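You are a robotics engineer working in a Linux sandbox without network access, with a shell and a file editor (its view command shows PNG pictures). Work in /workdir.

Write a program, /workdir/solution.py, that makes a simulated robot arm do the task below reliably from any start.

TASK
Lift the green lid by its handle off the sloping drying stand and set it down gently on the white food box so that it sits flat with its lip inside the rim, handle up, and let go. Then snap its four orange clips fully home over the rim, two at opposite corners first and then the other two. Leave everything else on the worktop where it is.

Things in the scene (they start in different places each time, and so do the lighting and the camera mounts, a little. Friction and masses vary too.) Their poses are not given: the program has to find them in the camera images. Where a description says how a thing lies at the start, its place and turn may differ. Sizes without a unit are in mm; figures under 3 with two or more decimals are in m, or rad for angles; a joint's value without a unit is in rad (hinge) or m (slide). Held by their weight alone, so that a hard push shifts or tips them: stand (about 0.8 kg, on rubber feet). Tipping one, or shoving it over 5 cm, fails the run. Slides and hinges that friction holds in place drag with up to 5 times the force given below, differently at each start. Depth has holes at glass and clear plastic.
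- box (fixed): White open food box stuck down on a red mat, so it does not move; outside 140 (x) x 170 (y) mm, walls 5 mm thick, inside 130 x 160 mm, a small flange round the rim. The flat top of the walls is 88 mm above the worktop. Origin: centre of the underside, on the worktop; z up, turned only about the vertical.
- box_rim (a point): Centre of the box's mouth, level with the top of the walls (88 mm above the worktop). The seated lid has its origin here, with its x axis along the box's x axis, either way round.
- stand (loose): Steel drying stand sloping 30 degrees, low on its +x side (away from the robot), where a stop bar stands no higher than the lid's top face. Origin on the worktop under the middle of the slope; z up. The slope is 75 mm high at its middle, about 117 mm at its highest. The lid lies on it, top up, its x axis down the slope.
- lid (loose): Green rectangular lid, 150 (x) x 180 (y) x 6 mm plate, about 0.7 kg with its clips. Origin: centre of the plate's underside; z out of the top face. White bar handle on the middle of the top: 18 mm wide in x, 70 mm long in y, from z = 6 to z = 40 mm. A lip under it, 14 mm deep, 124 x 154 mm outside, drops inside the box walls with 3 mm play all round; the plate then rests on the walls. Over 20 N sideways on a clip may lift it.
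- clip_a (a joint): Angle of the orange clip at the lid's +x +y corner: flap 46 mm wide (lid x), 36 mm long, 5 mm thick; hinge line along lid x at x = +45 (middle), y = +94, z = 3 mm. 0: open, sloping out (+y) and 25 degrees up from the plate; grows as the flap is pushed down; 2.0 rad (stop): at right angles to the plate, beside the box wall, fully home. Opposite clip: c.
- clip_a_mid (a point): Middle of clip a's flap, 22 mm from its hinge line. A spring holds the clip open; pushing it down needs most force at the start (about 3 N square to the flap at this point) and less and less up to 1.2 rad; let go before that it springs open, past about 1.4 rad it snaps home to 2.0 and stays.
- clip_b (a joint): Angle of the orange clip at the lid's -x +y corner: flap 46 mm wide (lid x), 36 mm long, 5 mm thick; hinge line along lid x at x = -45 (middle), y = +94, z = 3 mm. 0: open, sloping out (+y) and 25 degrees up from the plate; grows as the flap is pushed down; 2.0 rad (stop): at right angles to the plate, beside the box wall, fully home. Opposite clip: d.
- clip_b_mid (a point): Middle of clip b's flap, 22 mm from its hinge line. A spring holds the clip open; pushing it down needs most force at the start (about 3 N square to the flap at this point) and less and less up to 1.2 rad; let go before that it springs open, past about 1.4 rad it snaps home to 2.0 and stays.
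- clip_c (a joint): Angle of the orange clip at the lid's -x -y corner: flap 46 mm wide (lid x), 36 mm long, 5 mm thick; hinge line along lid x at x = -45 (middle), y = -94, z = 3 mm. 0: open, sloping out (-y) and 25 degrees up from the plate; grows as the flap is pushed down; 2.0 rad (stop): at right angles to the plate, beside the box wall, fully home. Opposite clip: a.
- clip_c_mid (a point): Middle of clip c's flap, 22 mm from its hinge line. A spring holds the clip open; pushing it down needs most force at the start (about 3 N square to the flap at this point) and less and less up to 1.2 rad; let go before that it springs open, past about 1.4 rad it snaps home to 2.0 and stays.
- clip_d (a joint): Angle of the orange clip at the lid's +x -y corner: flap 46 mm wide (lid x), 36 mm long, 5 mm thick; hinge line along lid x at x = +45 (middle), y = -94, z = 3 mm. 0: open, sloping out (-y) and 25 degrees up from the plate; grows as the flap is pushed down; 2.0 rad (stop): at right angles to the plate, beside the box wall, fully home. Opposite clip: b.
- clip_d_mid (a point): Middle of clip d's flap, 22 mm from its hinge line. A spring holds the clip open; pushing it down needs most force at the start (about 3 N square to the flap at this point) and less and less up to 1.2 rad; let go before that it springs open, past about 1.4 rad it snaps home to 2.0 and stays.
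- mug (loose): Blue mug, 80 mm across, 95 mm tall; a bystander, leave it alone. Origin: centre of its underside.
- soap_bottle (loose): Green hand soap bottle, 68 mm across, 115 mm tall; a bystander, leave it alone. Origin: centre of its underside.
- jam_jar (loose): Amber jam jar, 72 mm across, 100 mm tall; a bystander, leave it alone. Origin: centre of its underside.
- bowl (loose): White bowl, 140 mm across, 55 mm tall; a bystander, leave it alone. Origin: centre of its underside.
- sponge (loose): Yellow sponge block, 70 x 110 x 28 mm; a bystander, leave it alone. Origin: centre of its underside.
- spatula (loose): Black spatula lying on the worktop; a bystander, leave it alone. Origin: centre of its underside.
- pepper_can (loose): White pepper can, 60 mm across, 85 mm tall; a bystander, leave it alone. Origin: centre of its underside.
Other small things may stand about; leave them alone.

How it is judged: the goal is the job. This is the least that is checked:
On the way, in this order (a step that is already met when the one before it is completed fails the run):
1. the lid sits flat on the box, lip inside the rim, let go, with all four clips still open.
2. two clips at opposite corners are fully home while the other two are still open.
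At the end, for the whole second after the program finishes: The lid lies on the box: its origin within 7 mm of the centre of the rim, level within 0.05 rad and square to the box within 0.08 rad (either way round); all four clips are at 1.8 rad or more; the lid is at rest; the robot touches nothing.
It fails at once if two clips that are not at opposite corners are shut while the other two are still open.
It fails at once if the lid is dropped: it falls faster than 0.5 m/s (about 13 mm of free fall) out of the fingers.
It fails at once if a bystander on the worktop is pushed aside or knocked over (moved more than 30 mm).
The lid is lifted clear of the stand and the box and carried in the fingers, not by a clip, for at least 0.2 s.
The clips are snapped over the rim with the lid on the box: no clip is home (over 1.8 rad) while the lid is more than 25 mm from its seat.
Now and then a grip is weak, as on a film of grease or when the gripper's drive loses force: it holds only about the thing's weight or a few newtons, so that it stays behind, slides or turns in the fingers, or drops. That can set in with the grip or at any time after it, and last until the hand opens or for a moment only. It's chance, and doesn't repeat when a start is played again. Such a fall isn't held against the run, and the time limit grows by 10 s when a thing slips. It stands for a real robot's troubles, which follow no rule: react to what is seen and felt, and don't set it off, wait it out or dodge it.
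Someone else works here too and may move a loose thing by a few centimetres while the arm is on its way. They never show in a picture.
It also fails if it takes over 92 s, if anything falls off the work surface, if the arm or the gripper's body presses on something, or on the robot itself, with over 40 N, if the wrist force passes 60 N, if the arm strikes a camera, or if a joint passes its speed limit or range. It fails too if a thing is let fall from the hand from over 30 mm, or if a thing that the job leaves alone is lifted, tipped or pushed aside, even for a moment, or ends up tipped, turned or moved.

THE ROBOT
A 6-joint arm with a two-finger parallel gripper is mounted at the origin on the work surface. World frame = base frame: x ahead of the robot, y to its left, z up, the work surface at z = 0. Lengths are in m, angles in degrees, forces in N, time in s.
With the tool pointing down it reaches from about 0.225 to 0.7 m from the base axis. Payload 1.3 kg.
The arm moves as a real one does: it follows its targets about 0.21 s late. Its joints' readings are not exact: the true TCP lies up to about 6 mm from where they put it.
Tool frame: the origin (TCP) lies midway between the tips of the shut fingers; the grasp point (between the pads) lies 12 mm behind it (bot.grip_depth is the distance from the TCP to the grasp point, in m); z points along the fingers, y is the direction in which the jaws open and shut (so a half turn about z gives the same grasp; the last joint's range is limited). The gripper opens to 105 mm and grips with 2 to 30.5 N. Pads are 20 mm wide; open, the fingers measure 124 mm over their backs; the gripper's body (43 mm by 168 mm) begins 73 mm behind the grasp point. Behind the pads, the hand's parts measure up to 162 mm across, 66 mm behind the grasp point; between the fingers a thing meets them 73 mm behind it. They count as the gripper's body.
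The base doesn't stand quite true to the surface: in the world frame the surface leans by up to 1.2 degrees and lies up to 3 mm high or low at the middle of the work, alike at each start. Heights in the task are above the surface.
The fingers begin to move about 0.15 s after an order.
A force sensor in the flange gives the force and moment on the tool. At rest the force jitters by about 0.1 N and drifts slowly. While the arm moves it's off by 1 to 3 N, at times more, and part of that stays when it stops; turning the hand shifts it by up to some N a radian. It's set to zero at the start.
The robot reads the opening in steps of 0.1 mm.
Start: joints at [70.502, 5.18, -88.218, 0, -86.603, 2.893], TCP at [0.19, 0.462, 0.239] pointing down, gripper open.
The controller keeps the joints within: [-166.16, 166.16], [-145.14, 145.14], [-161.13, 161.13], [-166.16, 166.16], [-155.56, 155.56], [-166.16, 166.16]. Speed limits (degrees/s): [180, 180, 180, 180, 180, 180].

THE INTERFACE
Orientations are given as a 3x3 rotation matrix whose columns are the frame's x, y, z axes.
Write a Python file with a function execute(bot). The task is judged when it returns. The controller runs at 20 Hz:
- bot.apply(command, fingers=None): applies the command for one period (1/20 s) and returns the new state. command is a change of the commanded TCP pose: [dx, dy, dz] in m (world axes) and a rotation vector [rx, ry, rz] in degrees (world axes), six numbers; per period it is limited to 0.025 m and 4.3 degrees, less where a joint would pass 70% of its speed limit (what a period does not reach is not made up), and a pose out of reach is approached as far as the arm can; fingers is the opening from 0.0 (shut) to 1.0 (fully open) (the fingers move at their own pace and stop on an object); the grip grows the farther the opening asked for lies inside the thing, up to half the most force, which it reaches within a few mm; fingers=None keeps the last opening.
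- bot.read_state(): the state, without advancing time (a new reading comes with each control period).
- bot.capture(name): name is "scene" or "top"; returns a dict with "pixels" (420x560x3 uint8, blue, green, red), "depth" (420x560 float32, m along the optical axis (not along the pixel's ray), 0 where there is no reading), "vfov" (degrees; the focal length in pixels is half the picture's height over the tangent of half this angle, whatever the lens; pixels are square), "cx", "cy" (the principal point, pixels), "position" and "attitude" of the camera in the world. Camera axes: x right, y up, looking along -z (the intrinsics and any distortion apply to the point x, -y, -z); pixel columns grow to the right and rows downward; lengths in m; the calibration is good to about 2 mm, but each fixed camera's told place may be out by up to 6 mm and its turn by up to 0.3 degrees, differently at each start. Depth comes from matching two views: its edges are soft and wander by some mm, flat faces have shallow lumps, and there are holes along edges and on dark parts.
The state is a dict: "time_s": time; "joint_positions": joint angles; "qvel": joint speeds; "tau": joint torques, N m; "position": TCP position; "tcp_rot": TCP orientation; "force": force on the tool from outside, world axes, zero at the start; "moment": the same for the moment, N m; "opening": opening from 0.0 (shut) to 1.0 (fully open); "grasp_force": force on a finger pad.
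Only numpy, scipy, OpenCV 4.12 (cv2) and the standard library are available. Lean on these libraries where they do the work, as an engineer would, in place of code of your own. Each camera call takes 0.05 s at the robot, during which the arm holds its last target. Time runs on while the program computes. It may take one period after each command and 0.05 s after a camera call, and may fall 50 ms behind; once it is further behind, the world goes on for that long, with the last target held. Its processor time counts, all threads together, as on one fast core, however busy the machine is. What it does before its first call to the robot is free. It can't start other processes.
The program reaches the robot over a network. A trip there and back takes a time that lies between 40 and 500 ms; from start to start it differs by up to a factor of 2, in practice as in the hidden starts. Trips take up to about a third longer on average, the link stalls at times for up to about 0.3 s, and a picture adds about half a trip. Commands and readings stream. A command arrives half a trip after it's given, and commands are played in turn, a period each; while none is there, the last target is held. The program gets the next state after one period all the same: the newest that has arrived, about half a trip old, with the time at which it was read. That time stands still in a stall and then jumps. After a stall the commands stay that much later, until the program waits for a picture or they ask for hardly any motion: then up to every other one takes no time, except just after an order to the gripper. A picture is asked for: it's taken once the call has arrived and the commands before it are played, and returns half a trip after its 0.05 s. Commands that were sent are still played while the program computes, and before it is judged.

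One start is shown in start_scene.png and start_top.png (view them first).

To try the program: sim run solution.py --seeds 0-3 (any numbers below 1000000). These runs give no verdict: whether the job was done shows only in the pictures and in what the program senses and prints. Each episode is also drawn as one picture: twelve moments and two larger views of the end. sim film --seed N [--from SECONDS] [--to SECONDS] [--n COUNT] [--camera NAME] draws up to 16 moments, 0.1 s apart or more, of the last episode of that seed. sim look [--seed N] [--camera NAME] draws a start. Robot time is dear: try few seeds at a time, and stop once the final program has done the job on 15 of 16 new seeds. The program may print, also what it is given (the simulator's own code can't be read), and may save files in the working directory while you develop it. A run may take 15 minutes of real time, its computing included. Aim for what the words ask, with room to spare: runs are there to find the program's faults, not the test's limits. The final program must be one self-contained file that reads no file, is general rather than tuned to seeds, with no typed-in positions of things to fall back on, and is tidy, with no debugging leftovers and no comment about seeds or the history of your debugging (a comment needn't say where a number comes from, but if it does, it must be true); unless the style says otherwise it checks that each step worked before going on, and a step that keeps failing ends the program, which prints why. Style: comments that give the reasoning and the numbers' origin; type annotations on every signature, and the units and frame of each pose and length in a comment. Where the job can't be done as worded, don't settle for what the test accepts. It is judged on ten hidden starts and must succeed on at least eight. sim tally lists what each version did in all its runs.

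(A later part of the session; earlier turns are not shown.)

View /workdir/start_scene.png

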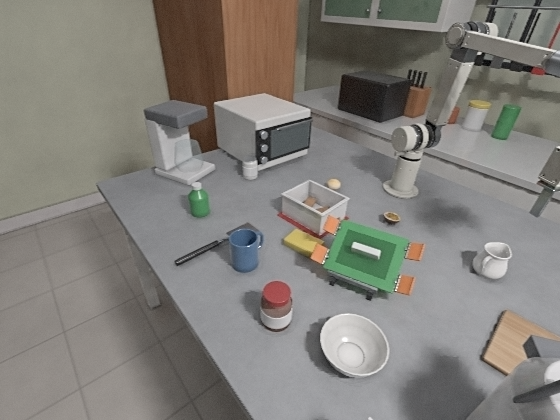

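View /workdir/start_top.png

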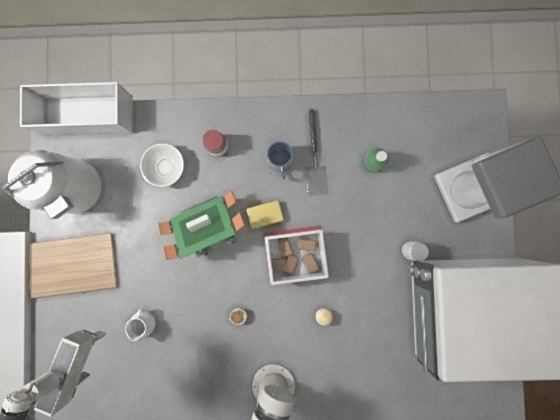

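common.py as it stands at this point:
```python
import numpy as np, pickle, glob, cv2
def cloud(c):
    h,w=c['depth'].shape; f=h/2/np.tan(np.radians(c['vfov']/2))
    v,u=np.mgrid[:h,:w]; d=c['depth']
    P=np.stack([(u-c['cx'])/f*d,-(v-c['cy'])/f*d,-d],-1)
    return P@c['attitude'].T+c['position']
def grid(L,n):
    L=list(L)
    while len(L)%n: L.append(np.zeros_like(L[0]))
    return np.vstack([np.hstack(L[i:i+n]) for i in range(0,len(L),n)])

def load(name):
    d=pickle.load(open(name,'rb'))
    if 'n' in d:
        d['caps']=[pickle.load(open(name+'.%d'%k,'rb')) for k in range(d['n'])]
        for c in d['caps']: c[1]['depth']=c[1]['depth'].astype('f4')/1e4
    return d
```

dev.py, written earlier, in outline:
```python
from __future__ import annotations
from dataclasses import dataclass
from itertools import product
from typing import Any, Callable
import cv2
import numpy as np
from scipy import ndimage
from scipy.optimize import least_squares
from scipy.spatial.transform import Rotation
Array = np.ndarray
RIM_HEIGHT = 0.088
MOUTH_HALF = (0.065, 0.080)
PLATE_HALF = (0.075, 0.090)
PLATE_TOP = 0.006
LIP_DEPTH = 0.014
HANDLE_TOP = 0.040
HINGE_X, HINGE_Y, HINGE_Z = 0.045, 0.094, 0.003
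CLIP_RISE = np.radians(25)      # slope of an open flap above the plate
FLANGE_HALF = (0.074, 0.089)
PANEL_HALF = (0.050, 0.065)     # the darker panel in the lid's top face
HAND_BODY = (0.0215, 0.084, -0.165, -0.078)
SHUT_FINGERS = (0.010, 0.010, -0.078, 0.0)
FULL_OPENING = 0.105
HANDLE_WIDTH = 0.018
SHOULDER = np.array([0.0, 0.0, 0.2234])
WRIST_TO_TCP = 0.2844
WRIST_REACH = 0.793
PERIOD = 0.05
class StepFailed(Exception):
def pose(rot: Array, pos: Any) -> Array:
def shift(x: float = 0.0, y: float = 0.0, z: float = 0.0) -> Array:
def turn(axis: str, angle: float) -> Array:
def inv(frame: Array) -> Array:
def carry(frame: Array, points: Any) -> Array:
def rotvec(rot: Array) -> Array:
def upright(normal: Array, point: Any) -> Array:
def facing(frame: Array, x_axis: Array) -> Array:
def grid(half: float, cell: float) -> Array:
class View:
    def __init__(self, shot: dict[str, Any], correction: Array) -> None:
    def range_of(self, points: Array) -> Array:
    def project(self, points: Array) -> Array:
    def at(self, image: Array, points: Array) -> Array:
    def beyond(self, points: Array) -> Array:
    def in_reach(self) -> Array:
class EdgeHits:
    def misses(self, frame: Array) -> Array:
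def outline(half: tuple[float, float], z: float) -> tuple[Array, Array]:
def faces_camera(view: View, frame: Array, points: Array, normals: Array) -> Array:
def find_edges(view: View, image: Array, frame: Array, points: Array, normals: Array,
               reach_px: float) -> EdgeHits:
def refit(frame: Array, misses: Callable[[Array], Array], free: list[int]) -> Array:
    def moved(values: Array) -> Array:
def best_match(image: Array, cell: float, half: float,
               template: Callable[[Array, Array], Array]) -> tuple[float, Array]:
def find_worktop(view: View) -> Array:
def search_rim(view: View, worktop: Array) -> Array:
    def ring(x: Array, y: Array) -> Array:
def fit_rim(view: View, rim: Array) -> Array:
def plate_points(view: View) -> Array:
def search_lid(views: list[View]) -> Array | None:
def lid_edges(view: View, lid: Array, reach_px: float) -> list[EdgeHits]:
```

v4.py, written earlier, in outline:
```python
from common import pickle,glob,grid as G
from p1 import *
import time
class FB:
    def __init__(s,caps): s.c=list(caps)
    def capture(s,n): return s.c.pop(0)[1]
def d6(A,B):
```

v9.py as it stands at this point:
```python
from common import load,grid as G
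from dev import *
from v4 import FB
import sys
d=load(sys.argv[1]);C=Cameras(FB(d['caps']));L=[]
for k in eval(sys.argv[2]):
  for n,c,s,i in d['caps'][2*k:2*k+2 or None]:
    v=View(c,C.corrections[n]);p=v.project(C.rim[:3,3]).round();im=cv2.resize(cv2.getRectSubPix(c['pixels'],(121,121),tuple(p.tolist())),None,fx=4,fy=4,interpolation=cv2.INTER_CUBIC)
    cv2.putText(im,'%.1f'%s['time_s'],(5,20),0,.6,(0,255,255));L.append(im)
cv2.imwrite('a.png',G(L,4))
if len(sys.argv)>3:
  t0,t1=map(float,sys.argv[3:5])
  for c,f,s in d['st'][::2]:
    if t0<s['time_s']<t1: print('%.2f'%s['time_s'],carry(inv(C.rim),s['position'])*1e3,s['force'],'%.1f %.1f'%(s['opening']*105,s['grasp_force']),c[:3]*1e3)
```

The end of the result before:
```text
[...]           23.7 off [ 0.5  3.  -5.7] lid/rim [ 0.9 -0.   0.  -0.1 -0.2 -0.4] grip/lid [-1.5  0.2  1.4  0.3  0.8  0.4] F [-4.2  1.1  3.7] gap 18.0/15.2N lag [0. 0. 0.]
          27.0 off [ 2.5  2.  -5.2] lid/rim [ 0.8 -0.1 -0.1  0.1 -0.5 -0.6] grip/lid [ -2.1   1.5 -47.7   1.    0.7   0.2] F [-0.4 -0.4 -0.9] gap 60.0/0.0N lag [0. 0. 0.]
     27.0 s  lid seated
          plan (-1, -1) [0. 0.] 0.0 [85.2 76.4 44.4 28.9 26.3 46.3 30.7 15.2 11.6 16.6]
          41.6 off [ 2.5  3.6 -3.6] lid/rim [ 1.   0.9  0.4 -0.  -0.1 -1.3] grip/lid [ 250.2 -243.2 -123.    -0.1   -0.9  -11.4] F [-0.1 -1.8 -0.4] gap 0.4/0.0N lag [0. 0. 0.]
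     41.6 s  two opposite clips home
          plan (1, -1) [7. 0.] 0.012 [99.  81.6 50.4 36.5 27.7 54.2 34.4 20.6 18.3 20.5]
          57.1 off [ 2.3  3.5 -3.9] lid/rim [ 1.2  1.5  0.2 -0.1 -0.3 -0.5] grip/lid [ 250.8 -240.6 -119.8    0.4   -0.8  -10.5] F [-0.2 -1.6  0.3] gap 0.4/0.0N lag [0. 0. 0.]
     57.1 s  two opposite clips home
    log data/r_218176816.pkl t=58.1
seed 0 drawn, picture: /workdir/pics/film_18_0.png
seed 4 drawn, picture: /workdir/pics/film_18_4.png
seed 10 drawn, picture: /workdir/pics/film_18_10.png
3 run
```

```bash
cd /workdir; sim tally; cat > v11.py <<'E'
from common import load,grid as G
from dev import *
from v4 import FB
import sys
L=[]
for f in sys.argv[1:]:
  d=load(f);C=Cameras(FB(d['caps']))
  for n,c,s,i in d['caps'][-6:-4]+d['caps'][-2:]:
    v=View(c,C.corrections[n]);p=v.project(C.rim[:3,3]).round();im=cv2.resize(cv2.getRectSubPix(c['pixels'],(131,111),tuple(p.tolist())),None,fx=3.5,fy=3.5,interpolation=cv2.INTER_CUBIC)
    cv2.putText(im,f[7:]+' %.1f'%s['time_s'],(5,20),0,.6,(0,255,255));L.append(im)
    if n=='top':
        lid=find_lid([v],C.rim)
        print(f,[[round(float(v.at(v.orange,carry(lid,flap_points(k,a))).mean()),1) for a in (0,.6,1,1.2,1.4,1.6)] for p in CLIP_PAIRS for k in p])
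cv2.imwrite('a.png',G(L,4))
E
python v11.py data/r_218172459.pkl data/r_218175881.pkl data/r_218176816.pkl; cp a.png b.png; python v9.py data/r_218175881.pkl '[1,2,3]' 29 40.5
```

View /workdir/b.png

```text
version 1, grab.py: 6 runs, on seeds 0-5; peak wrist force 0 N, highest fall 0 mm, largest shift of a thing to be left alone 0 mm
version 2, dev.py: 1 runs, on seeds 0; peak wrist force 1 N, highest fall 0 mm, largest shift of a thing to be left alone 0 mm
version 3, grab.py: 5 runs, on seeds 10,19-20,22,25; peak wrist force 0 N, highest fall 0 mm, largest shift of a thing to be left alone 0 mm
version 4, dev.py: 1 runs, on seeds 0; peak wrist force 9 N, highest fall 0 mm, largest shift of a thing to be left alone 0 mm
version 5, dev2.py: 1 runs, on seeds 5; peak wrist force 9 N, highest fall 0 mm, largest shift of a thing to be left alone 0 mm
version 6, dev2.py: 1 runs, on seeds 5; peak wrist force 9 N, highest fall 0 mm, largest shift of a thing to be left alone 0 mm
version 7, dev.py: 3 runs, on seeds 0,4,10; peak wrist force 10 N, highest fall 3 mm, largest shift of a thing to be left alone 0 mm
The program as it stands hasn't run.
data/r_218172459.pkl [[0.0, 0.0, 0.0, 0.0, 0.0, 0.0], [0.0, 0.0, 0.0, 0.0, 0.0, 0.0], [1.0, 0.9, 1.0, 1.0, 1.0, 1.0], [1.0, 1.0, 1.0, 1.0, 1.0, 0.9]]
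data/r_218172459.pkl [[0.0, 0.0, 0.0, 0.0, 0.0, 0.0], [0.0, 0.0, 0.0, 0.0, 0.0, 0.0], [0.0, 0.0, 0.0, 0.0, 0.0, 0.0], [0.0, 0.0, 0.0, 0.0, 0.0, 0.0]]
data/r_218175881.pkl [[0.0, 0.0, 0.0, 0.0, 0.0, 0.0], [0.0, 0.0, 0.0, 0.0, 0.0, 0.0], [1.0, 0.9, 1.0, 1.0, 1.0, 1.0], [1.0, 1.0, 1.0, 1.0, 1.0, 1.0]]
data/r_218175881.pkl [[0.0, 0.0, 0.0, 0.0, 0.0, 0.0], [0.0, 0.0, 0.0, 0.0, 0.0, 0.0], [0.0, 0.0, 0.0, 0.0, 0.0, 0.0], [0.0, 0.0, 0.0, 0.0, 0.0, 0.0]]
data/r_218176816.pkl [[0.0, 0.0, 0.0, 0.0, 0.0, 0.0], [0.0, 0.0, 0.0, 0.0, 0.0, 0.0], [1.0, 0.8, 1.0, 1.0, 1.0, 1.0], [1.0, 1.0, 1.0, 1.0, 1.0, 1.0]]
data/r_218176816.pkl [[0.0, 0.0, 0.0, 0.0, 0.0, 0.0], [0.0, 0.0, 0.0, 0.0, 0.0, 0.0], [0.0, 0.0, 0.0, 0.0, 0.0, 0.0], [0.0, 0.0, 0.0, 0.0, 0.0, 0.0]]
29.07 [25.65 52.52 70.61] [ 0.69 -0.45  0.53] 0.5 0.0 [ 1.1   1.77 -4.83]
29.18 [34.42 74.57 69.64] [ 0.65 -0.05  0.28] 0.4 0.0 [-0.    0.09 -4.05]
29.27 [41.   92.79 66.3 ] [ 0.61 -1.34  0.17] 0.4 0.0 [-0.    0.05 -2.43]
29.38 [ 45.18 104.91  59.25] [ 1.33 -0.46  0.28] 0.4 0.0 [-0.    0.02 -0.81]
29.48 [ 47.74 110.88  51.24] [ 0.67 -0.34  0.35] 0.4 0.0 [0. 0. 0.]
29.57 [ 49.8  113.34  45.43] [ 0.45 -1.03  0.4 ] 0.4 0.0 [0. 0. 0.]
29.68 [ 49.67 114.27  39.91] [ 0.85 -0.84 -0.5 ] 0.4 0.0 [0. 0. 0.]
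29.77 [ 49.29 114.69  36.68] [ 0.62 -0.73 -0.03] 0.4 0.0 [0. 0. 0.]
29.88 [ 49.18 114.95  35.37] [ 1.18 -0.96  0.22] 0.4 0.0 [0. 0. 0.]
29.98 [ 49.11 115.15  34.8 ] [ 1.18 -0.75  0.35] 0.4 0.0 [0. 0. 0.]
30.07 [ 49.02 115.27  34.46] [ 1.   -0.57  0.02] 0.4 0.0 [0. 0. 0.]
30.18 [ 48.96 115.34  34.26] [ 0.85 -0.36  0.23] 0.4 0.0 [0. 0. 0.]
30.27 [ 48.91 115.39  34.13] [ 1.   -0.17  0.15] 0.4 0.0 [-0.    0.03 -0.85]
30.38 [ 48.88 115.41  34.06] [ 0.99 -0.11  0.13] 0.4 0.0 [-0.01  0.06 -1.69]
30.48 [ 48.88 115.42  33.99] [ 0.95 -0.18 -0.37] 0.4 0.0 [-0.01  0.08 -2.54]
30.57 [ 48.94 115.43  33.44] [0.99 0.13 0.24] 0.4 0.0 [-0.01  0.1  -2.96]
30.68 [ 48.97 115.45  31.72] [1.23 0.46 0.19] 0.4 0.0 [-0.01  0.1  -2.96]
30.77 [ 48.95 115.53  28.49] [ 0.76 -0.21  0.47] 0.4 0.0 [-0.02  0.04 -2.79]
30.88 [ 48.92 115.69  23.97] [0.44 0.65 2.84] 0.4 1.8 [-0.04 -0.07 -2.46]
30.98 [ 49.56 116.98  20.19] [-0.21  2.52  3.76] 0.4 1.8 [-0.05 -0.18 -2.12]
31.07 [ 50.06 117.51  14.75] [2.64 2.88 2.96] 0.4 1.4 [-0.07 -0.29 -1.78]
31.18 [ 49.71 117.4    8.58] [2.59 2.88 4.42] 0.4 2.0 [-0.07 -0.29 -1.78]
31.27 [ 49.66 117.12   3.58] [3.05 0.82 3.27] 0.4 1.8 [-0.11 -0.46 -1.47]
31.38 [ 49.54 115.93  -0.95] [ 2.48 -1.17  3.72] 0.4 1.4 [-0.15 -0.64 -1.16]
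31.48 [ 49.05 114.62  -5.08] [ 1.76 -0.73  4.02] 0.4 1.3 [-0.18 -0.82 -0.84]
31.57 [ 48.51 113.73  -9.09] [ 1.09 -0.63  4.04] 0.4 1.3 [-0.2  -0.91 -0.69]
31.68 [ 48.3  112.81 -12.36] [0.99 0.14 3.39] 0.4 1.0 [-0.17 -0.78 -0.59]
31.77 [ 48.09 111.68 -15.15] [0.95 0.57 3.18] 0.4 1.1 [-0.12 -0.52 -0.39]
31.88 [ 48.15 110.25 -16.82] [0.85 0.77 3.58] 0.4 1.3 [-0.06 -0.26 -0.2 ]
31.98 [ 48.25 108.53 -18.27] [0.59 1.31 3.56] 0.4 1.2 [0. 0. 0.]
32.08 [ 48.34 107.11 -19.33] [0.11 1.34 3.51] 0.4 1.3 [0. 0. 0.]
32.17 [ 48.03 105.55 -20.86] [ 0.58 -0.6  -0.06] 0.4 0.0 [0. 0. 0.]
32.27 [ 47.52 104.43 -22.18] [ 0.5  -0.25 -0.65] 0.4 0.0 [0. 0. 0.]
32.38 [ 47.64 104.21 -22.19] [ 0.61  0.18 -0.79] 0.4 0.0 [0. 0. 0.]
32.48 [ 47.7  104.22 -22.17] [ 0.6   0.36 -0.59] 0.4 0.0 [0. 0. 0.]
32.58 [ 47.72 104.22 -22.18] [ 0.51  0.28 -0.55] 0.4 0.0 [0. 0. 0.]
32.67 [ 47.72 104.22 -22.18] [ 0.65  0.29 -0.64] 0.4 0.0 [0. 0. 0.]
32.77 [ 47.72 104.21 -22.18] [ 0.51  0.2  -0.77] 0.4 0.0 [0.14 0.39 0.38]
32.88 [ 47.72 104.22 -22.18] [ 0.44  0.23 -0.53] 0.4 0.0 [0.28 0.78 0.76]
32.98 [ 47.72 104.22 -22.18] [ 0.6   0.45 -0.72] 0.4 0.0 [0.42 1.16 1.14]
33.08 [ 47.72 104.22 -22.18] [ 0.66  0.41 -0.7 ] 0.4 0.0 [0.41 1.22 2.48]
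33.17 [ 48.1  104.36 -21.79] [ 0.39  0.18 -0.53] 0.4 0.0 [0.3  0.92 4.21]
33.27 [ 48.37 105.92 -20.76] [ 0.78 -0.74 -0.61] 0.4 0.0 [0.16 0.48 6.52]
33.38 [ 48.51 108.5  -17.98] [ 0.76 -0.32 -1.03] 0.4 0.0 [0.06 0.1  8.26]
33.48 [ 48.97 111.19 -12.06] [ 0.25 -0.38 -1.12] 0.4 0.0 [ 0.   -0.2   9.43]
33.58 [ 49.32 113.38  -2.91] [ 0.39 -0.41 -1.04] 0.4 0.0 [-2.33 -3.69  6.66]
33.67 [ 49.64 114.8    9.81] [ 1.67 -0.4  -0.64] 0.4 0.0 [-4.66 -7.18  3.89]
33.77 [ 49.94 115.38  25.45] [2.04 0.5  0.2 ] 0.4 0.0 [ -7.   -10.67   1.12]
33.88 [ 49.25 114.57  41.32] [ 2.02  0.39 -1.15] 0.4 0.0 [ -8.16 -12.41  -0.26]
33.98 [ 46.36 106.85  54.25] [ 0.47  0.66 -0.37] 0.4 0.0 [ -8.16 -12.41  -0.26]
34.08 [42.45 91.21 64.9 ] [ 1.1   0.17 -0.71] 0.4 0.0 [ -8.16 -12.41  -0.26]
34.17 [34.36 70.63 68.56] [ 1.07 -0.64 -0.53] 0.4 0.0 [ -8.16 -12.41  -0.26]
34.27 [24.41 46.88 69.84] [ 1.12 -0.   -0.49] 0.4 0.0 [ -8.16 -12.41  -0.26]
34.38 [14.39 20.85 70.44] [ 0.76 -0.38 -0.59] 0.4 0.0 [ -7.   -10.62  -1.04]
34.48 [ 3.94 -6.18 70.63] [ 0.45 -0.37 -0.61] 0.4 0.0 [-4.66 -7.04 -2.58]
34.58 [ -6.71 -33.6   70.62] [ 2.25 -0.21  0.84] 0.4 0.0 [-2.33 -3.46 -4.12]
34.67 [-17.16 -60.54  70.32] [ 1.28 -0.04 -0.11] 0.4 0.0 [-0.    0.1  -4.86]
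34.77 [-26.38 -84.03  68.62] [ 0.3  -0.35 -0.76] 0.4 0.0 [-0.    0.07 -3.24]
34.88 [ -33.39 -101.57   64.67] [ 1.04 -1.43 -0.04] 0.4 0.0 [-0.    0.03 -1.62]
34.97 [ -37.3  -111.28   59.86] [ 1.27 -0.97 -0.59] 0.4 0.0 [0. 0. 0.]
35.08 [ -39.62 -116.29   51.89] [ 1.29 -0.68  0.8 ] 0.4 0.0 [0. 0. 0.]
35.17 [ -40.98 -117.81   43.7 ] [ 0.75 -0.27  0.23] 0.4 0.0 [0. 0. 0.]
35.27 [ -41.61 -118.37   38.64] [ 1.   -0.47 -0.24] 0.4 0.0 [0. 0. 0.]
35.38 [ -41.77 -118.77   35.89] [ 0.95 -1.11  0.05] 0.4 0.0 [0. 0. 0.]
35.48 [ -41.78 -119.04   34.91] [ 0.77 -0.41 -0.3 ] 0.4 0.0 [0. 0. 0.]
35.58 [ -41.83 -119.21   34.44] [ 0.44 -0.03 -0.37] 0.4 0.0 [0. 0. 0.]
35.67 [ -41.91 -119.31   34.17] [ 0.37 -0.22  0.03] 0.4 0.0 [0. 0. 0.]
35.77 [ -41.97 -119.37   34.02] [ 0.62 -0.02  0.04] 0.4 0.0 [-0.01  0.01 -0.4 ]
35.88 [ -42.01 -119.4    33.93] [ 0.46 -0.28 -0.12] 0.4 0.0 [-0.04  0.02 -1.21]
35.98 [ -42.03 -119.41   33.89] [ 0.42 -0.17 -0.  ] 0.4 0.0 [-0.07  0.04 -2.01]
36.08 [ -42.01 -119.43   33.75] [ 0.69 -0.01  0.28] 0.4 0.0 [-0.09  0.05 -2.82]
36.17 [ -41.98 -119.45   32.92] [ 0.85 -0.31  0.14] 0.4 0.0 [-0.09  0.05 -2.82]
36.27 [ -42.01 -119.42   30.82] [ 1.15 -0.22  0.64] 0.4 0.0 [-0.09  0.05 -2.82]
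36.38 [ -42.13 -119.43   27.25] [ 1.21 -0.22  0.79] 0.4 0.0 [-0.07  0.1  -2.67]
36.48 [ -42.16 -119.66   22.95] [-0.02 -1.51  4.  ] 0.4 1.2 [-0.02  0.19 -2.37]
36.58 [ -41.75 -120.24   18.84] [ 0.07 -1.85  3.56] 0.4 1.2 [ 0.02  0.28 -2.07]
36.67 [ -41.79 -120.32   13.27] [ 0.96 -2.47  2.77] 0.4 1.1 [ 0.07  0.36 -1.77]
36.77 [ -42.04 -120.37    7.83] [ 0.9  -3.19  5.11] 0.4 2.6 [ 0.07  0.36 -1.77]
36.88 [ -42.08 -120.2     3.42] [ 2.2  -0.45  4.43] 0.4 2.1 [ 0.11  0.53 -1.45]
36.98 [ -42.42 -119.44   -1.29] [ 2.55 -0.33  5.05] 0.4 1.7 [ 0.15  0.69 -1.13]
37.08 [ -42.92 -118.87   -5.83] [ 1.88 -1.06  3.02] 0.4 1.2 [ 0.18  0.85 -0.81]
37.17 [ -43.47 -118.12  -10.16] [ 0.92 -2.11  3.41] 0.4 1.5 [ 0.2   0.94 -0.65]
37.27 [ -43.65 -116.99  -13.51] [ 0.05 -1.88  3.63] 0.4 1.3 [ 0.17  0.8  -0.55]
37.38 [ -43.61 -115.67  -15.96] [ 0.69 -2.48  3.13] 0.4 1.4 [ 0.12  0.54 -0.37]
37.48 [ -44.49 -113.02  -19.36] [ 1.2  -0.53 -0.41] 0.4 0.0 [ 0.06  0.27 -0.18]
37.58 [ -44.4  -111.    -21.16] [ 1.01 -0.28  0.08] 0.4 0.3 [0. 0. 0.]
37.67 [ -44.01 -110.85  -21.49] [-1.63 -3.04  2.21] 0.4 1.6 [0. 0. 0.]
37.77 [ -43.38 -110.2   -21.88] [-1.11 -3.74  2.85] 0.4 1.7 [0. 0. 0.]
37.88 [ -43.02 -109.45  -22.22] [-1.47 -4.3   2.55] 0.4 1.8 [0. 0. 0.]
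37.98 [ -42.88 -108.94  -22.45] [-1.24 -4.56  3.33] 0.4 1.9 [0. 0. 0.]
38.08 [ -42.85 -108.85  -22.49] [-1.74 -5.08  4.06] 0.4 2.2 [0. 0. 0.]
38.17 [ -42.84 -108.83  -22.53] [-1.8  -5.8   4.19] 0.4 2.6 [0. 0. 0.]
38.27 [ -42.85 -108.81  -22.51] [-1.43 -6.18  3.41] 0.4 2.7 [0. 0. 0.]
38.38 [ -42.85 -108.81  -22.51] [-1.35 -6.2   3.64] 0.4 2.7 [-0.07 -0.36  0.32]
38.48 [ -42.85 -108.81  -22.51] [-1.22 -6.41  3.71] 0.4 2.7 [-0.15 -0.72  0.64]
38.58 [ -42.85 -108.81  -22.51] [-0.99 -6.35  3.51] 0.4 2.7 [-0.22 -1.08  0.96]
38.67 [ -42.85 -108.81  -22.51] [-1.45 -6.28  3.62] 0.4 2.7 [-0.25 -1.21  2.32]
38.77 [ -42.85 -108.81  -22.51] [-1.51 -6.42  3.65] 0.4 2.7 [-0.2  -1.03  4.1 ]
38.88 [ -42.93 -108.8   -22.48] [ 0.94 -6.63  1.97] 0.4 2.6 [-0.13 -0.73  6.48]
38.98 [ -44.24 -108.93  -22.38] [ 1.41 -5.63 -3.36] 0.4 2.0 [-0.06 -0.46  8.25]
39.08 [ -46.26 -109.31  -20.08] [ 0.96 -0.75 -0.73] 0.4 0.0 [ 0.   -0.2   9.43]
39.17 [ -44.66 -111.74  -10.15] [ 0.38 -0.12 -0.79] 0.4 0.0 [ 0.01 -0.21 10.33]
39.27 [ -43.36 -114.41    3.59] [ 0.67 -0.03 -1.38] 0.4 0.0 [-0.32  1.9   9.65]
39.38 [ -42.83 -116.37   19.62] [ 0.72 -0.57 -0.32] 0.4 0.0 [-0.99  6.12  7.39]
39.47 [ -42.66 -117.16   35.84] [-0.13 -0.31 -2.01] 0.4 0.0 [-1.67 10.34  4.67]
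39.58 [ -42.76 -117.12   56.57] [ 2.38 -0.76 -1.02] 0.4 0.0 [-2.36 14.57  1.51]
39.67 [ -44.73 -114.67   74.93] [ 1.01 -1.3   0.3 ] 0.4 0.0 [-2.36 14.57  1.51]
39.77 [ -47.45 -105.41   91.69] [ 0.8  -0.29 -0.45] 0.4 0.0 [-2.36 14.57  1.51]
39.88 [-52.79 -88.47 103.89] [ 0.44 -0.7  -0.11] 0.4 0.0 [-2.36 14.57  1.51]
39.98 [-61.42 -65.35 110.23] [ 1.17 -0.33  0.4 ] 0.4 0.0 [-2.36 14.57  1.51]
40.08 [-71.21 -39.41 114.33] [ 0.51 -0.39  0.26] 0.4 0.0 [-2.36 14.57  1.51]
40.17 [-81.46 -12.35 117.55] [ 0.67 -0.61 -0.73] 0.4 0.0 [-2.36 14.57  1.51]
40.27 [-91.93  15.13 120.35] [ 1.27 -1.91  0.41] 0.4 0.0 [-2.36 14.57  1.51]
40.38 [-102.51   42.75  122.95] [ 1.55 -0.82  0.14] 0.4 0.0 [-2.36 14.57  1.51]
40.48 [-113.12   70.42  125.47] [ 0.8  -0.92  0.46] 0.4 0.0 [-2.02 12.49  1.29]
```

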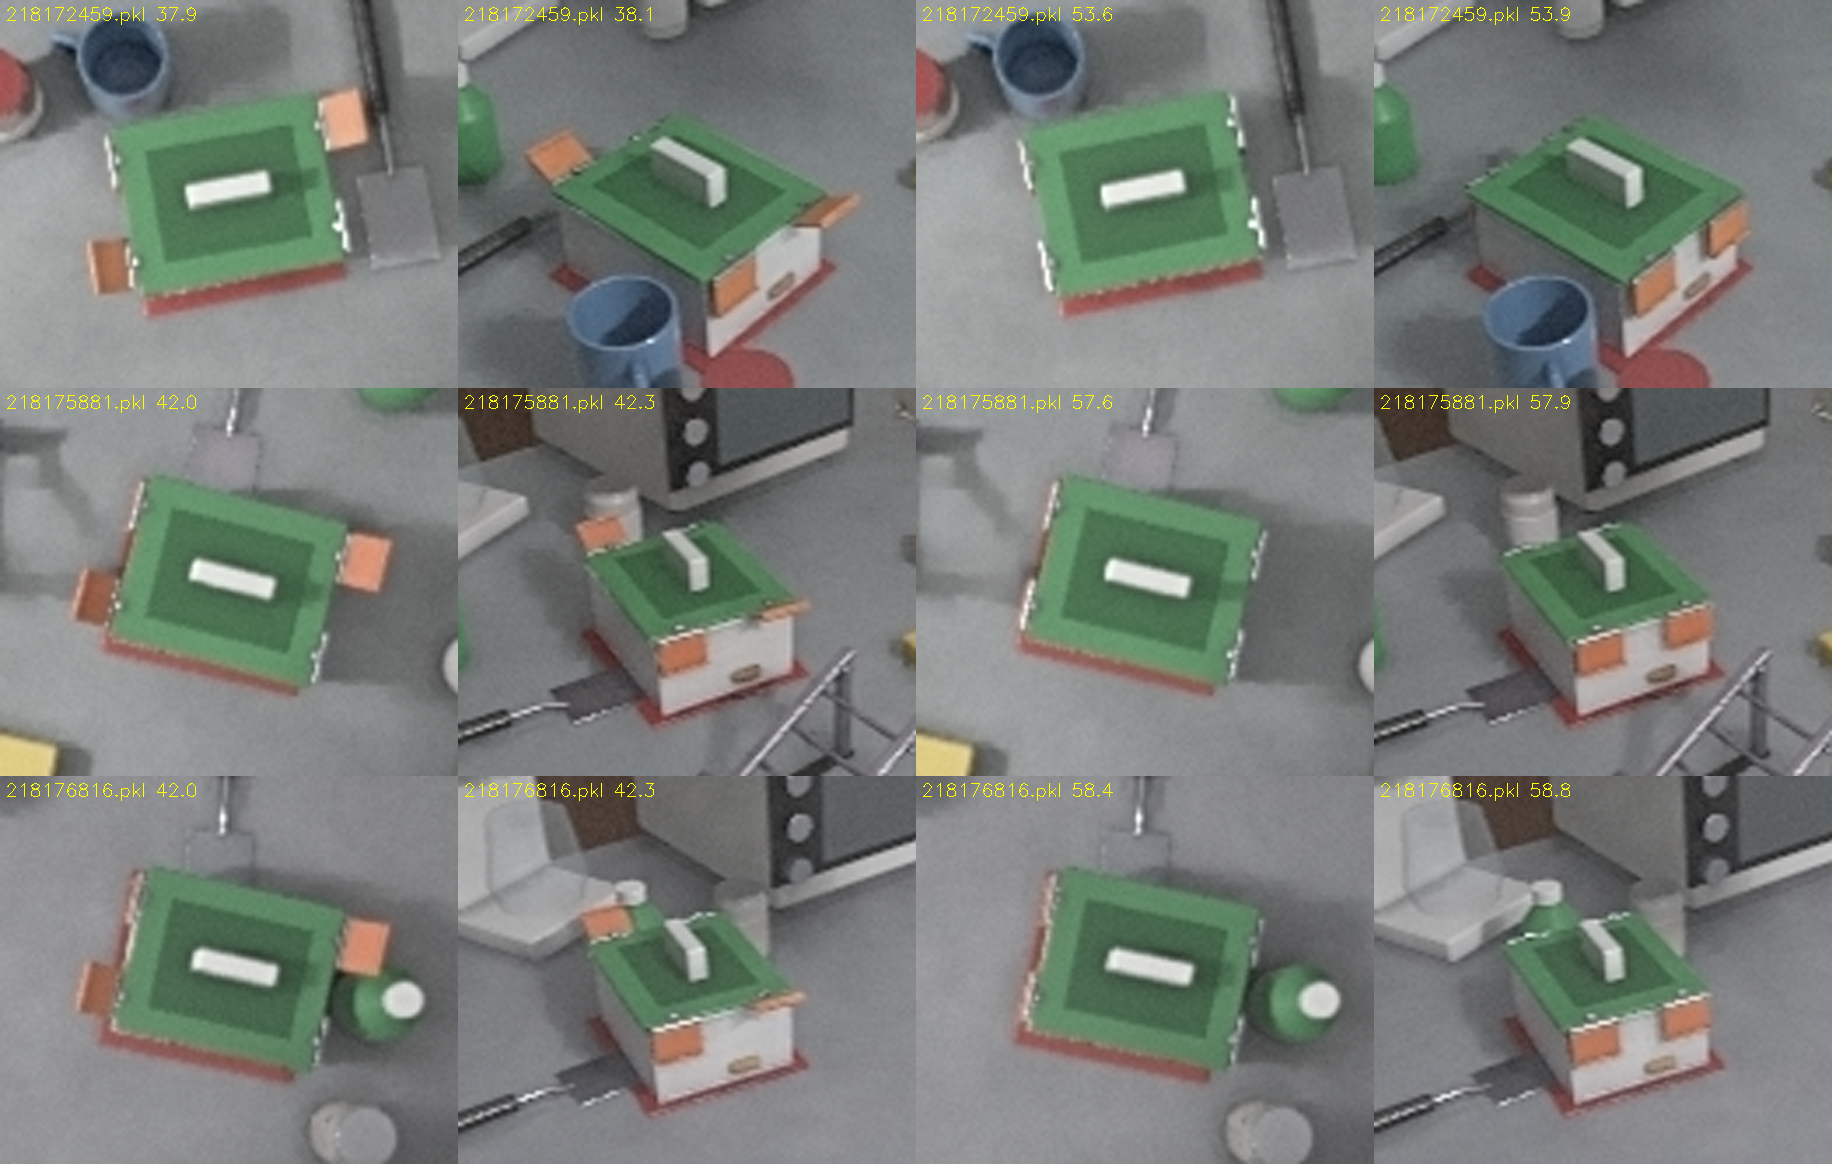

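```bash
cd /workdir; python - <<'E'
from common import load
from dev import *
for f in ('data/r_218176816.pkl','data/r_218175881.pkl','data/r_218172459.pkl'):
    d=load(f)
    print(f,[round(float(np.linalg.norm(d['st'][i-1][2]['position']-s['position'])*1e3),1) for n,c,s,i in d['caps'][3::2]])
d=load('data/r_218176816.pkl')
for c,f,s in d['st']:
    if 22.3<s['time_s']<28.3: print('%.2f'%s['time_s'],s['position']*1e3,s['force'],'%.1f %.1f'%(s['opening']*105,s['grasp_force']),c[:3]*1e3,f,np.abs(s['qvel']).max().round(2))
E
```

```text
data/r_218176816.pkl [0.3, 0.1, 0.3, 0.4, 0.1, 0.0, 0.3, 0.4, 0.3, 0.3]
data/r_218175881.pkl [0.3, 0.0, 0.2, 0.3, 0.2, 0.0, 0.4, 0.3, 0.3, 0.3]
data/r_218172459.pkl [0.3, 0.0, 0.7, 0.3, 0.1, 0.4, 0.3, 0.3, 0.3]
22.35 [ 609.3 -291.7  102.2] [-0.4 -0.4 -8.2] 18.0 15.1 [-0.   0.  -0.6] None 1.23
22.40 [ 609.3 -291.7  101.7] [-0.2 -0.1 -8.8] 18.0 15.1 [-0.   0.  -0.6] None 1.25
22.45 [ 609.3 -291.7  101.1] [ 0.  -0.6 -8.5] 18.0 15.1 [-0.   0.  -0.6] None 1.22
22.50 [ 609.3 -291.7  100.5] [-0.1 -0.5 -8.5] 18.0 15.1 [-0.   0.  -0.6] None 1.21
22.55 [ 609.3 -291.8   99.9] [ 0.2 -0.7 -8.6] 18.0 15.1 [-0.   0.  -0.6] None 1.01
22.60 [ 609.3 -291.8   99.3] [-0.1 -0.3 -8.5] 18.0 15.1 [-0.   0.  -0.6] None 1.13
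22.65 [ 609.2 -291.8   98.7] [-0.  -0.7 -8.5] 18.0 15.1 [-0.   0.  -0.6] None 1.18
22.70 [ 609.3 -291.8   98.1] [-0.3 -0.6 -8.9] 18.0 15.1 [-0.   0.  -0.5] None 1.19
22.75 [ 609.3 -291.6   97.5] [-0.2 -0.5 -8.7] 18.0 15.1 [-0.   0.  -0.4] None 1.2
22.80 [ 609.4 -291.5   96.9] [-0.4 -0.6 -8.8] 18.0 15.1 [-0.   0.  -0.3] None 1.21
22.85 [ 609.5 -291.3   96.3] [-0.8 -0.4 -8.6] 18.0 15.1 [-0.   0.  -0.3] None 1.25
22.90 [ 609.5 -291.2   95.8] [-0.8 -0.5 -8.3] 18.0 15.1 [-0.   0.  -0.2] None 1.32
22.95 [ 609.5 -291.2   95.2] [-1.1 -0.3 -7.6] 18.0 15.1 [-0.   0.  -0.1] None 0.92
23.00 [ 609.7 -291.2   95.1] [-1.3  0.  -6.8] 18.0 15.2 [0. 0. 0.] None 1.14
23.05 [ 609.9 -291.3   95. ] [-1.2 -0.2 -6.7] 18.0 15.2 [0. 0. 0.] None 0.99
23.10 [ 610.  -291.3   94.9] [-1.6 -0.2 -6.2] 18.0 15.2 [0. 0. 0.] None 0.75
23.15 [ 610.1 -291.4   94.9] [-1.9 -0.  -5. ] 18.0 15.2 [0. 0. 0.] None 0.43
23.20 [ 610.2 -291.4   94.9] [-2.   0.  -4.3] 18.0 15.2 [0. 0. 0.] None 0.28
23.25 [ 610.3 -291.4   94.9] [-2.2  0.1 -3.3] 18.0 15.2 [0. 0. 0.] None 0.23
23.30 [ 610.3 -291.5   94.9] [-2.5  0.3 -2.9] 18.0 15.2 [0. 0. 0.] None 0.16
23.35 [ 610.3 -291.5   94.9] [-2.9  0.2 -2. ] 18.0 15.2 [0. 0. 0.] None 0.09
23.40 [ 610.4 -291.5   94.9] [-2.7  0.3 -1.2] 18.0 15.2 [0. 0. 0.] None 0.08
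23.45 [ 610.4 -291.5   94.9] [-3.4  0.5  0.5] 18.0 15.2 [0. 0. 0.] None 0.2
23.50 [ 610.4 -291.5   94.9] [-3.6  0.8  1.1] 18.0 15.2 [0. 0. 0.] None 0.07
23.55 [ 610.4 -291.5   94.9] [-4.1  0.9  1.9] 18.0 15.2 [0. 0. 0.] None 0.09
23.60 [ 610.5 -291.5   94.9] [-3.8  0.9  2.4] 18.0 15.2 [0. 0. 0.] None 0.31
23.65 [ 610.5 -291.5   94.9] [-4.2  1.   3.4] 18.0 15.2 [0. 0. 0.] None 0.06
23.70 [ 610.5 -291.5   94.9] [-4.2  1.1  4. ] 18.0 15.2 [0. 0. 0.] None 0.16
24.70 [ 610.5 -291.5   94.9] [-4.7  1.3  6. ] 18.0 15.2 [0. 0. 0.] 0.5714285714285714 0.12
24.75 [ 610.5 -291.5   94.9] [-4.4  1.2  5.8] 18.0 15.2 [0. 0. 0.] 0.5714285714285714 0.1
24.80 [ 610.5 -291.5   94.9] [-4.5  1.3  5.9] 18.0 15.2 [0. 0. 0.] 0.5714285714285714 0.11
24.85 [ 610.5 -291.5   94.9] [-4.5  1.2  6.1] 18.0 15.2 [0. 0. 0.] 0.5714285714285714 0.03
24.90 [ 610.5 -291.5   94.9] [-4.6  1.1  5.9] 18.0 15.2 [0. 0. 0.] 0.5714285714285714 0.06
24.95 [ 610.5 -291.5   94.9] [-4.5  1.3  6.2] 18.0 15.2 [0. 0. 0.] 0.5714285714285714 0.07
25.00 [ 610.5 -291.5   94.9] [-4.8  1.3  5.8] 18.0 15.2 [0. 0. 0.] 0.5714285714285714 0.09
25.05 [ 611.1 -291.8   94.1] [-0.2 -0.8  0.6] 21.6 0.0 [0. 0. 0.] 0.5714285714285714 1.52
25.10 [ 610.6 -291.5   92.7] [-0.7 -0.3 -0.2] 30.4 0.0 [0. 0. 0.] 0.5714285714285714 1.38
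25.15 [ 610.2 -291.3   91.7] [-0.5 -0.3 -0.8] 40.9 0.0 [0. 0. 0.] 0.5714285714285714 0.77
25.20 [ 610.  -291.4   91.4] [-1.5 -0.9  1.2] 51.7 0.6 [0. 0. 0.] 0.5714285714285714 0.49
25.25 [ 610.  -291.4   91.4] [-2.1 -0.6  1.6] 57.1 0.9 [0. 0. 0.] 0.5714285714285714 0.16
25.30 [ 610.  -291.3   91.4] [-2.2 -0.4  1.8] 58.9 1.0 [0. 0. 0.] 0.5714285714285714 0.05
25.35 [ 610.  -291.3   91.4] [-2.4 -0.3  1.6] 59.7 1.1 [0. 0. 0.] 0.5714285714285714 0.14
25.40 [ 610.  -291.3   91.4] [-2.5 -0.3  1.8] 59.9 1.2 [0. 0. 0.] 0.5714285714285714 0.17
25.45 [ 610.  -291.3   91.4] [-2.4 -0.4  1.9] 59.9 1.1 [0. 0. 0.] 0.5714285714285714 0.22
25.50 [ 610.  -291.3   91.4] [-2.4 -0.4  2. ] 60.0 1.1 [0. 0. 0.] 0.5714285714285714 0.08
25.55 [ 610.  -291.3   91.4] [-2.5 -0.3  1.8] 60.0 1.2 [-0.  -0.   1.1] None 0.03
25.60 [ 610.  -291.3   91.4] [-2.5 -0.3  1.9] 60.0 1.2 [-0.  -0.1  2.1] None 0.08
25.65 [ 610.  -291.3   91.4] [-2.9 -0.2  2.1] 60.0 1.2 [-0.  -0.1  3.2] None 0.15
25.70 [ 610.  -291.3   91.4] [-2.8 -0.2  1.9] 60.0 1.2 [-0.  -0.1  4.2] None 0.1
25.75 [ 610.  -291.3   91.4] [-2.7 -0.3  2. ] 60.0 1.2 [-0.  -0.2  5.3] None 0.22
25.80 [ 610.  -291.3   91.4] [-2.9 -0.4  2. ] 60.0 1.2 [-0.1 -0.2  6.3] None 0.06
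25.85 [ 610.  -291.3   91.5] [-1.6 -0.5  1.7] 60.0 1.0 [-0.1 -0.2  7.4] None 0.38
25.90 [ 609.9 -291.3   91.5] [ 0.6 -1.6  0.6] 60.0 0.5 [-0.1 -0.2  6.3] None 1.27
25.95 [ 609.1 -290.9   91.6] [ 0.9 -1.   0.7] 60.0 0.4 [-0.  -0.2  5.3] None 6.01
26.00 [ 607.9 -290.3   92.2] [ 0.1 -0.5 -0.2] 60.0 0.0 [-0.  -0.1  4.2] None 7.16
26.05 [ 607.4 -290.1   93.9] [-0.5 -0.1 -0.8] 60.0 0.0 [-0.  -0.1  3.2] None 8.51
26.10 [ 607.3 -290.1   97.3] [ 0.1 -0.9 -1.5] 60.0 0.0 [-0.  -0.1  2.1] None 10.72
26.15 [ 607.7 -290.2  102.8] [ 0.6 -0.7 -1. ] 60.0 0.0 [-0.  -0.   1.1] None 12.08
26.20 [ 608.4 -290.5  109.6] [-0.  -0.2 -0.5] 60.0 0.0 [0. 0. 0.] None 12.43
26.25 [ 609.1 -290.8  116.8] [-0.8 -1.  -0.6] 60.0 0.0 [0. 0. 0.] None 12.18
26.30 [ 609.6 -291.   123.4] [-0.1 -1.  -0.4] 60.0 0.0 [0. 0. 0.] None 11.34
26.35 [ 610.  -291.2  129. ] [-0.6 -1.1 -0.4] 60.0 0.0 [0. 0. 0.] None 9.87
26.40 [ 610.1 -291.3  133.6] [-0.3 -0.6 -0.2] 60.0 0.0 [0. 0. 0.] None 8.02
26.45 [ 610.2 -291.3  136.9] [-1.1 -0.6 -0.3] 60.0 0.0 [0. 0. 0.] None 6.11
26.50 [ 610.1 -291.3  139.3] [-0.2 -0.6 -0.1] 60.0 0.0 [0. 0. 0.] None 4.36
26.55 [ 609.9 -291.5  140.7] [ 0.3 -0.3 -0.1] 60.0 0.0 [0. 0. 0.] None 3.05
26.60 [ 609.7 -291.7  141.6] [ 0.1 -0.5 -0.4] 60.0 0.0 [0. 0. 0.] None 2.05
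26.65 [ 609.5 -291.8  142.1] [ 0.1 -0.4 -0.5] 60.0 0.0 [0. 0. 0.] None 1.41
26.70 [ 609.3 -292.   142.4] [-0.2 -0.7 -0.6] 60.0 0.0 [0. 0. 0.] None 0.82
26.75 [ 609.2 -292.1  142.7] [-0.3 -0.1 -0.8] 60.0 0.0 [0. 0. 0.] None 0.56
26.80 [ 609.2 -292.2  142.9] [-0.1 -0.3 -0.7] 60.0 0.0 [0. 0. 0.] None 0.48
26.85 [ 609.1 -292.3  143.1] [-0.5 -0.2 -0.9] 60.0 0.0 [0. 0. 0.] None 0.23
26.90 [ 609.1 -292.4  143.2] [-0.5 -0.5 -0.7] 60.0 0.0 [0. 0. 0.] None 0.19
26.95 [ 609.1 -292.4  143.3] [-0.3 -0.6 -0.8] 60.0 0.0 [0. 0. 0.] None 0.08
27.00 [ 609.1 -292.5  143.4] [-0.4 -0.2 -0.9] 60.0 0.0 [0. 0. 0.] None 0.1
28.10 [ 609.1 -292.6  143.6] [-0.3 -0.4 -0.8] 60.0 0.0 [1.  1.7 0.1] 0.0 0.04
28.15 [ 609.1 -292.6  143.6] [-0.4 -0.5 -0.8] 60.0 0.0 [2.1 3.5 0.3] 0.0 0.07
28.20 [ 609.1 -292.6  143.6] [-0.6 -0.3 -0.7] 60.0 0.0 [3.1 5.2 0.4] 0.0 0.06
28.25 [ 609.1 -292.6  143.6] [-0.5 -0.4 -0.5] 60.0 0.0 [4.1 7.  0.5] 0.0 0.06
```

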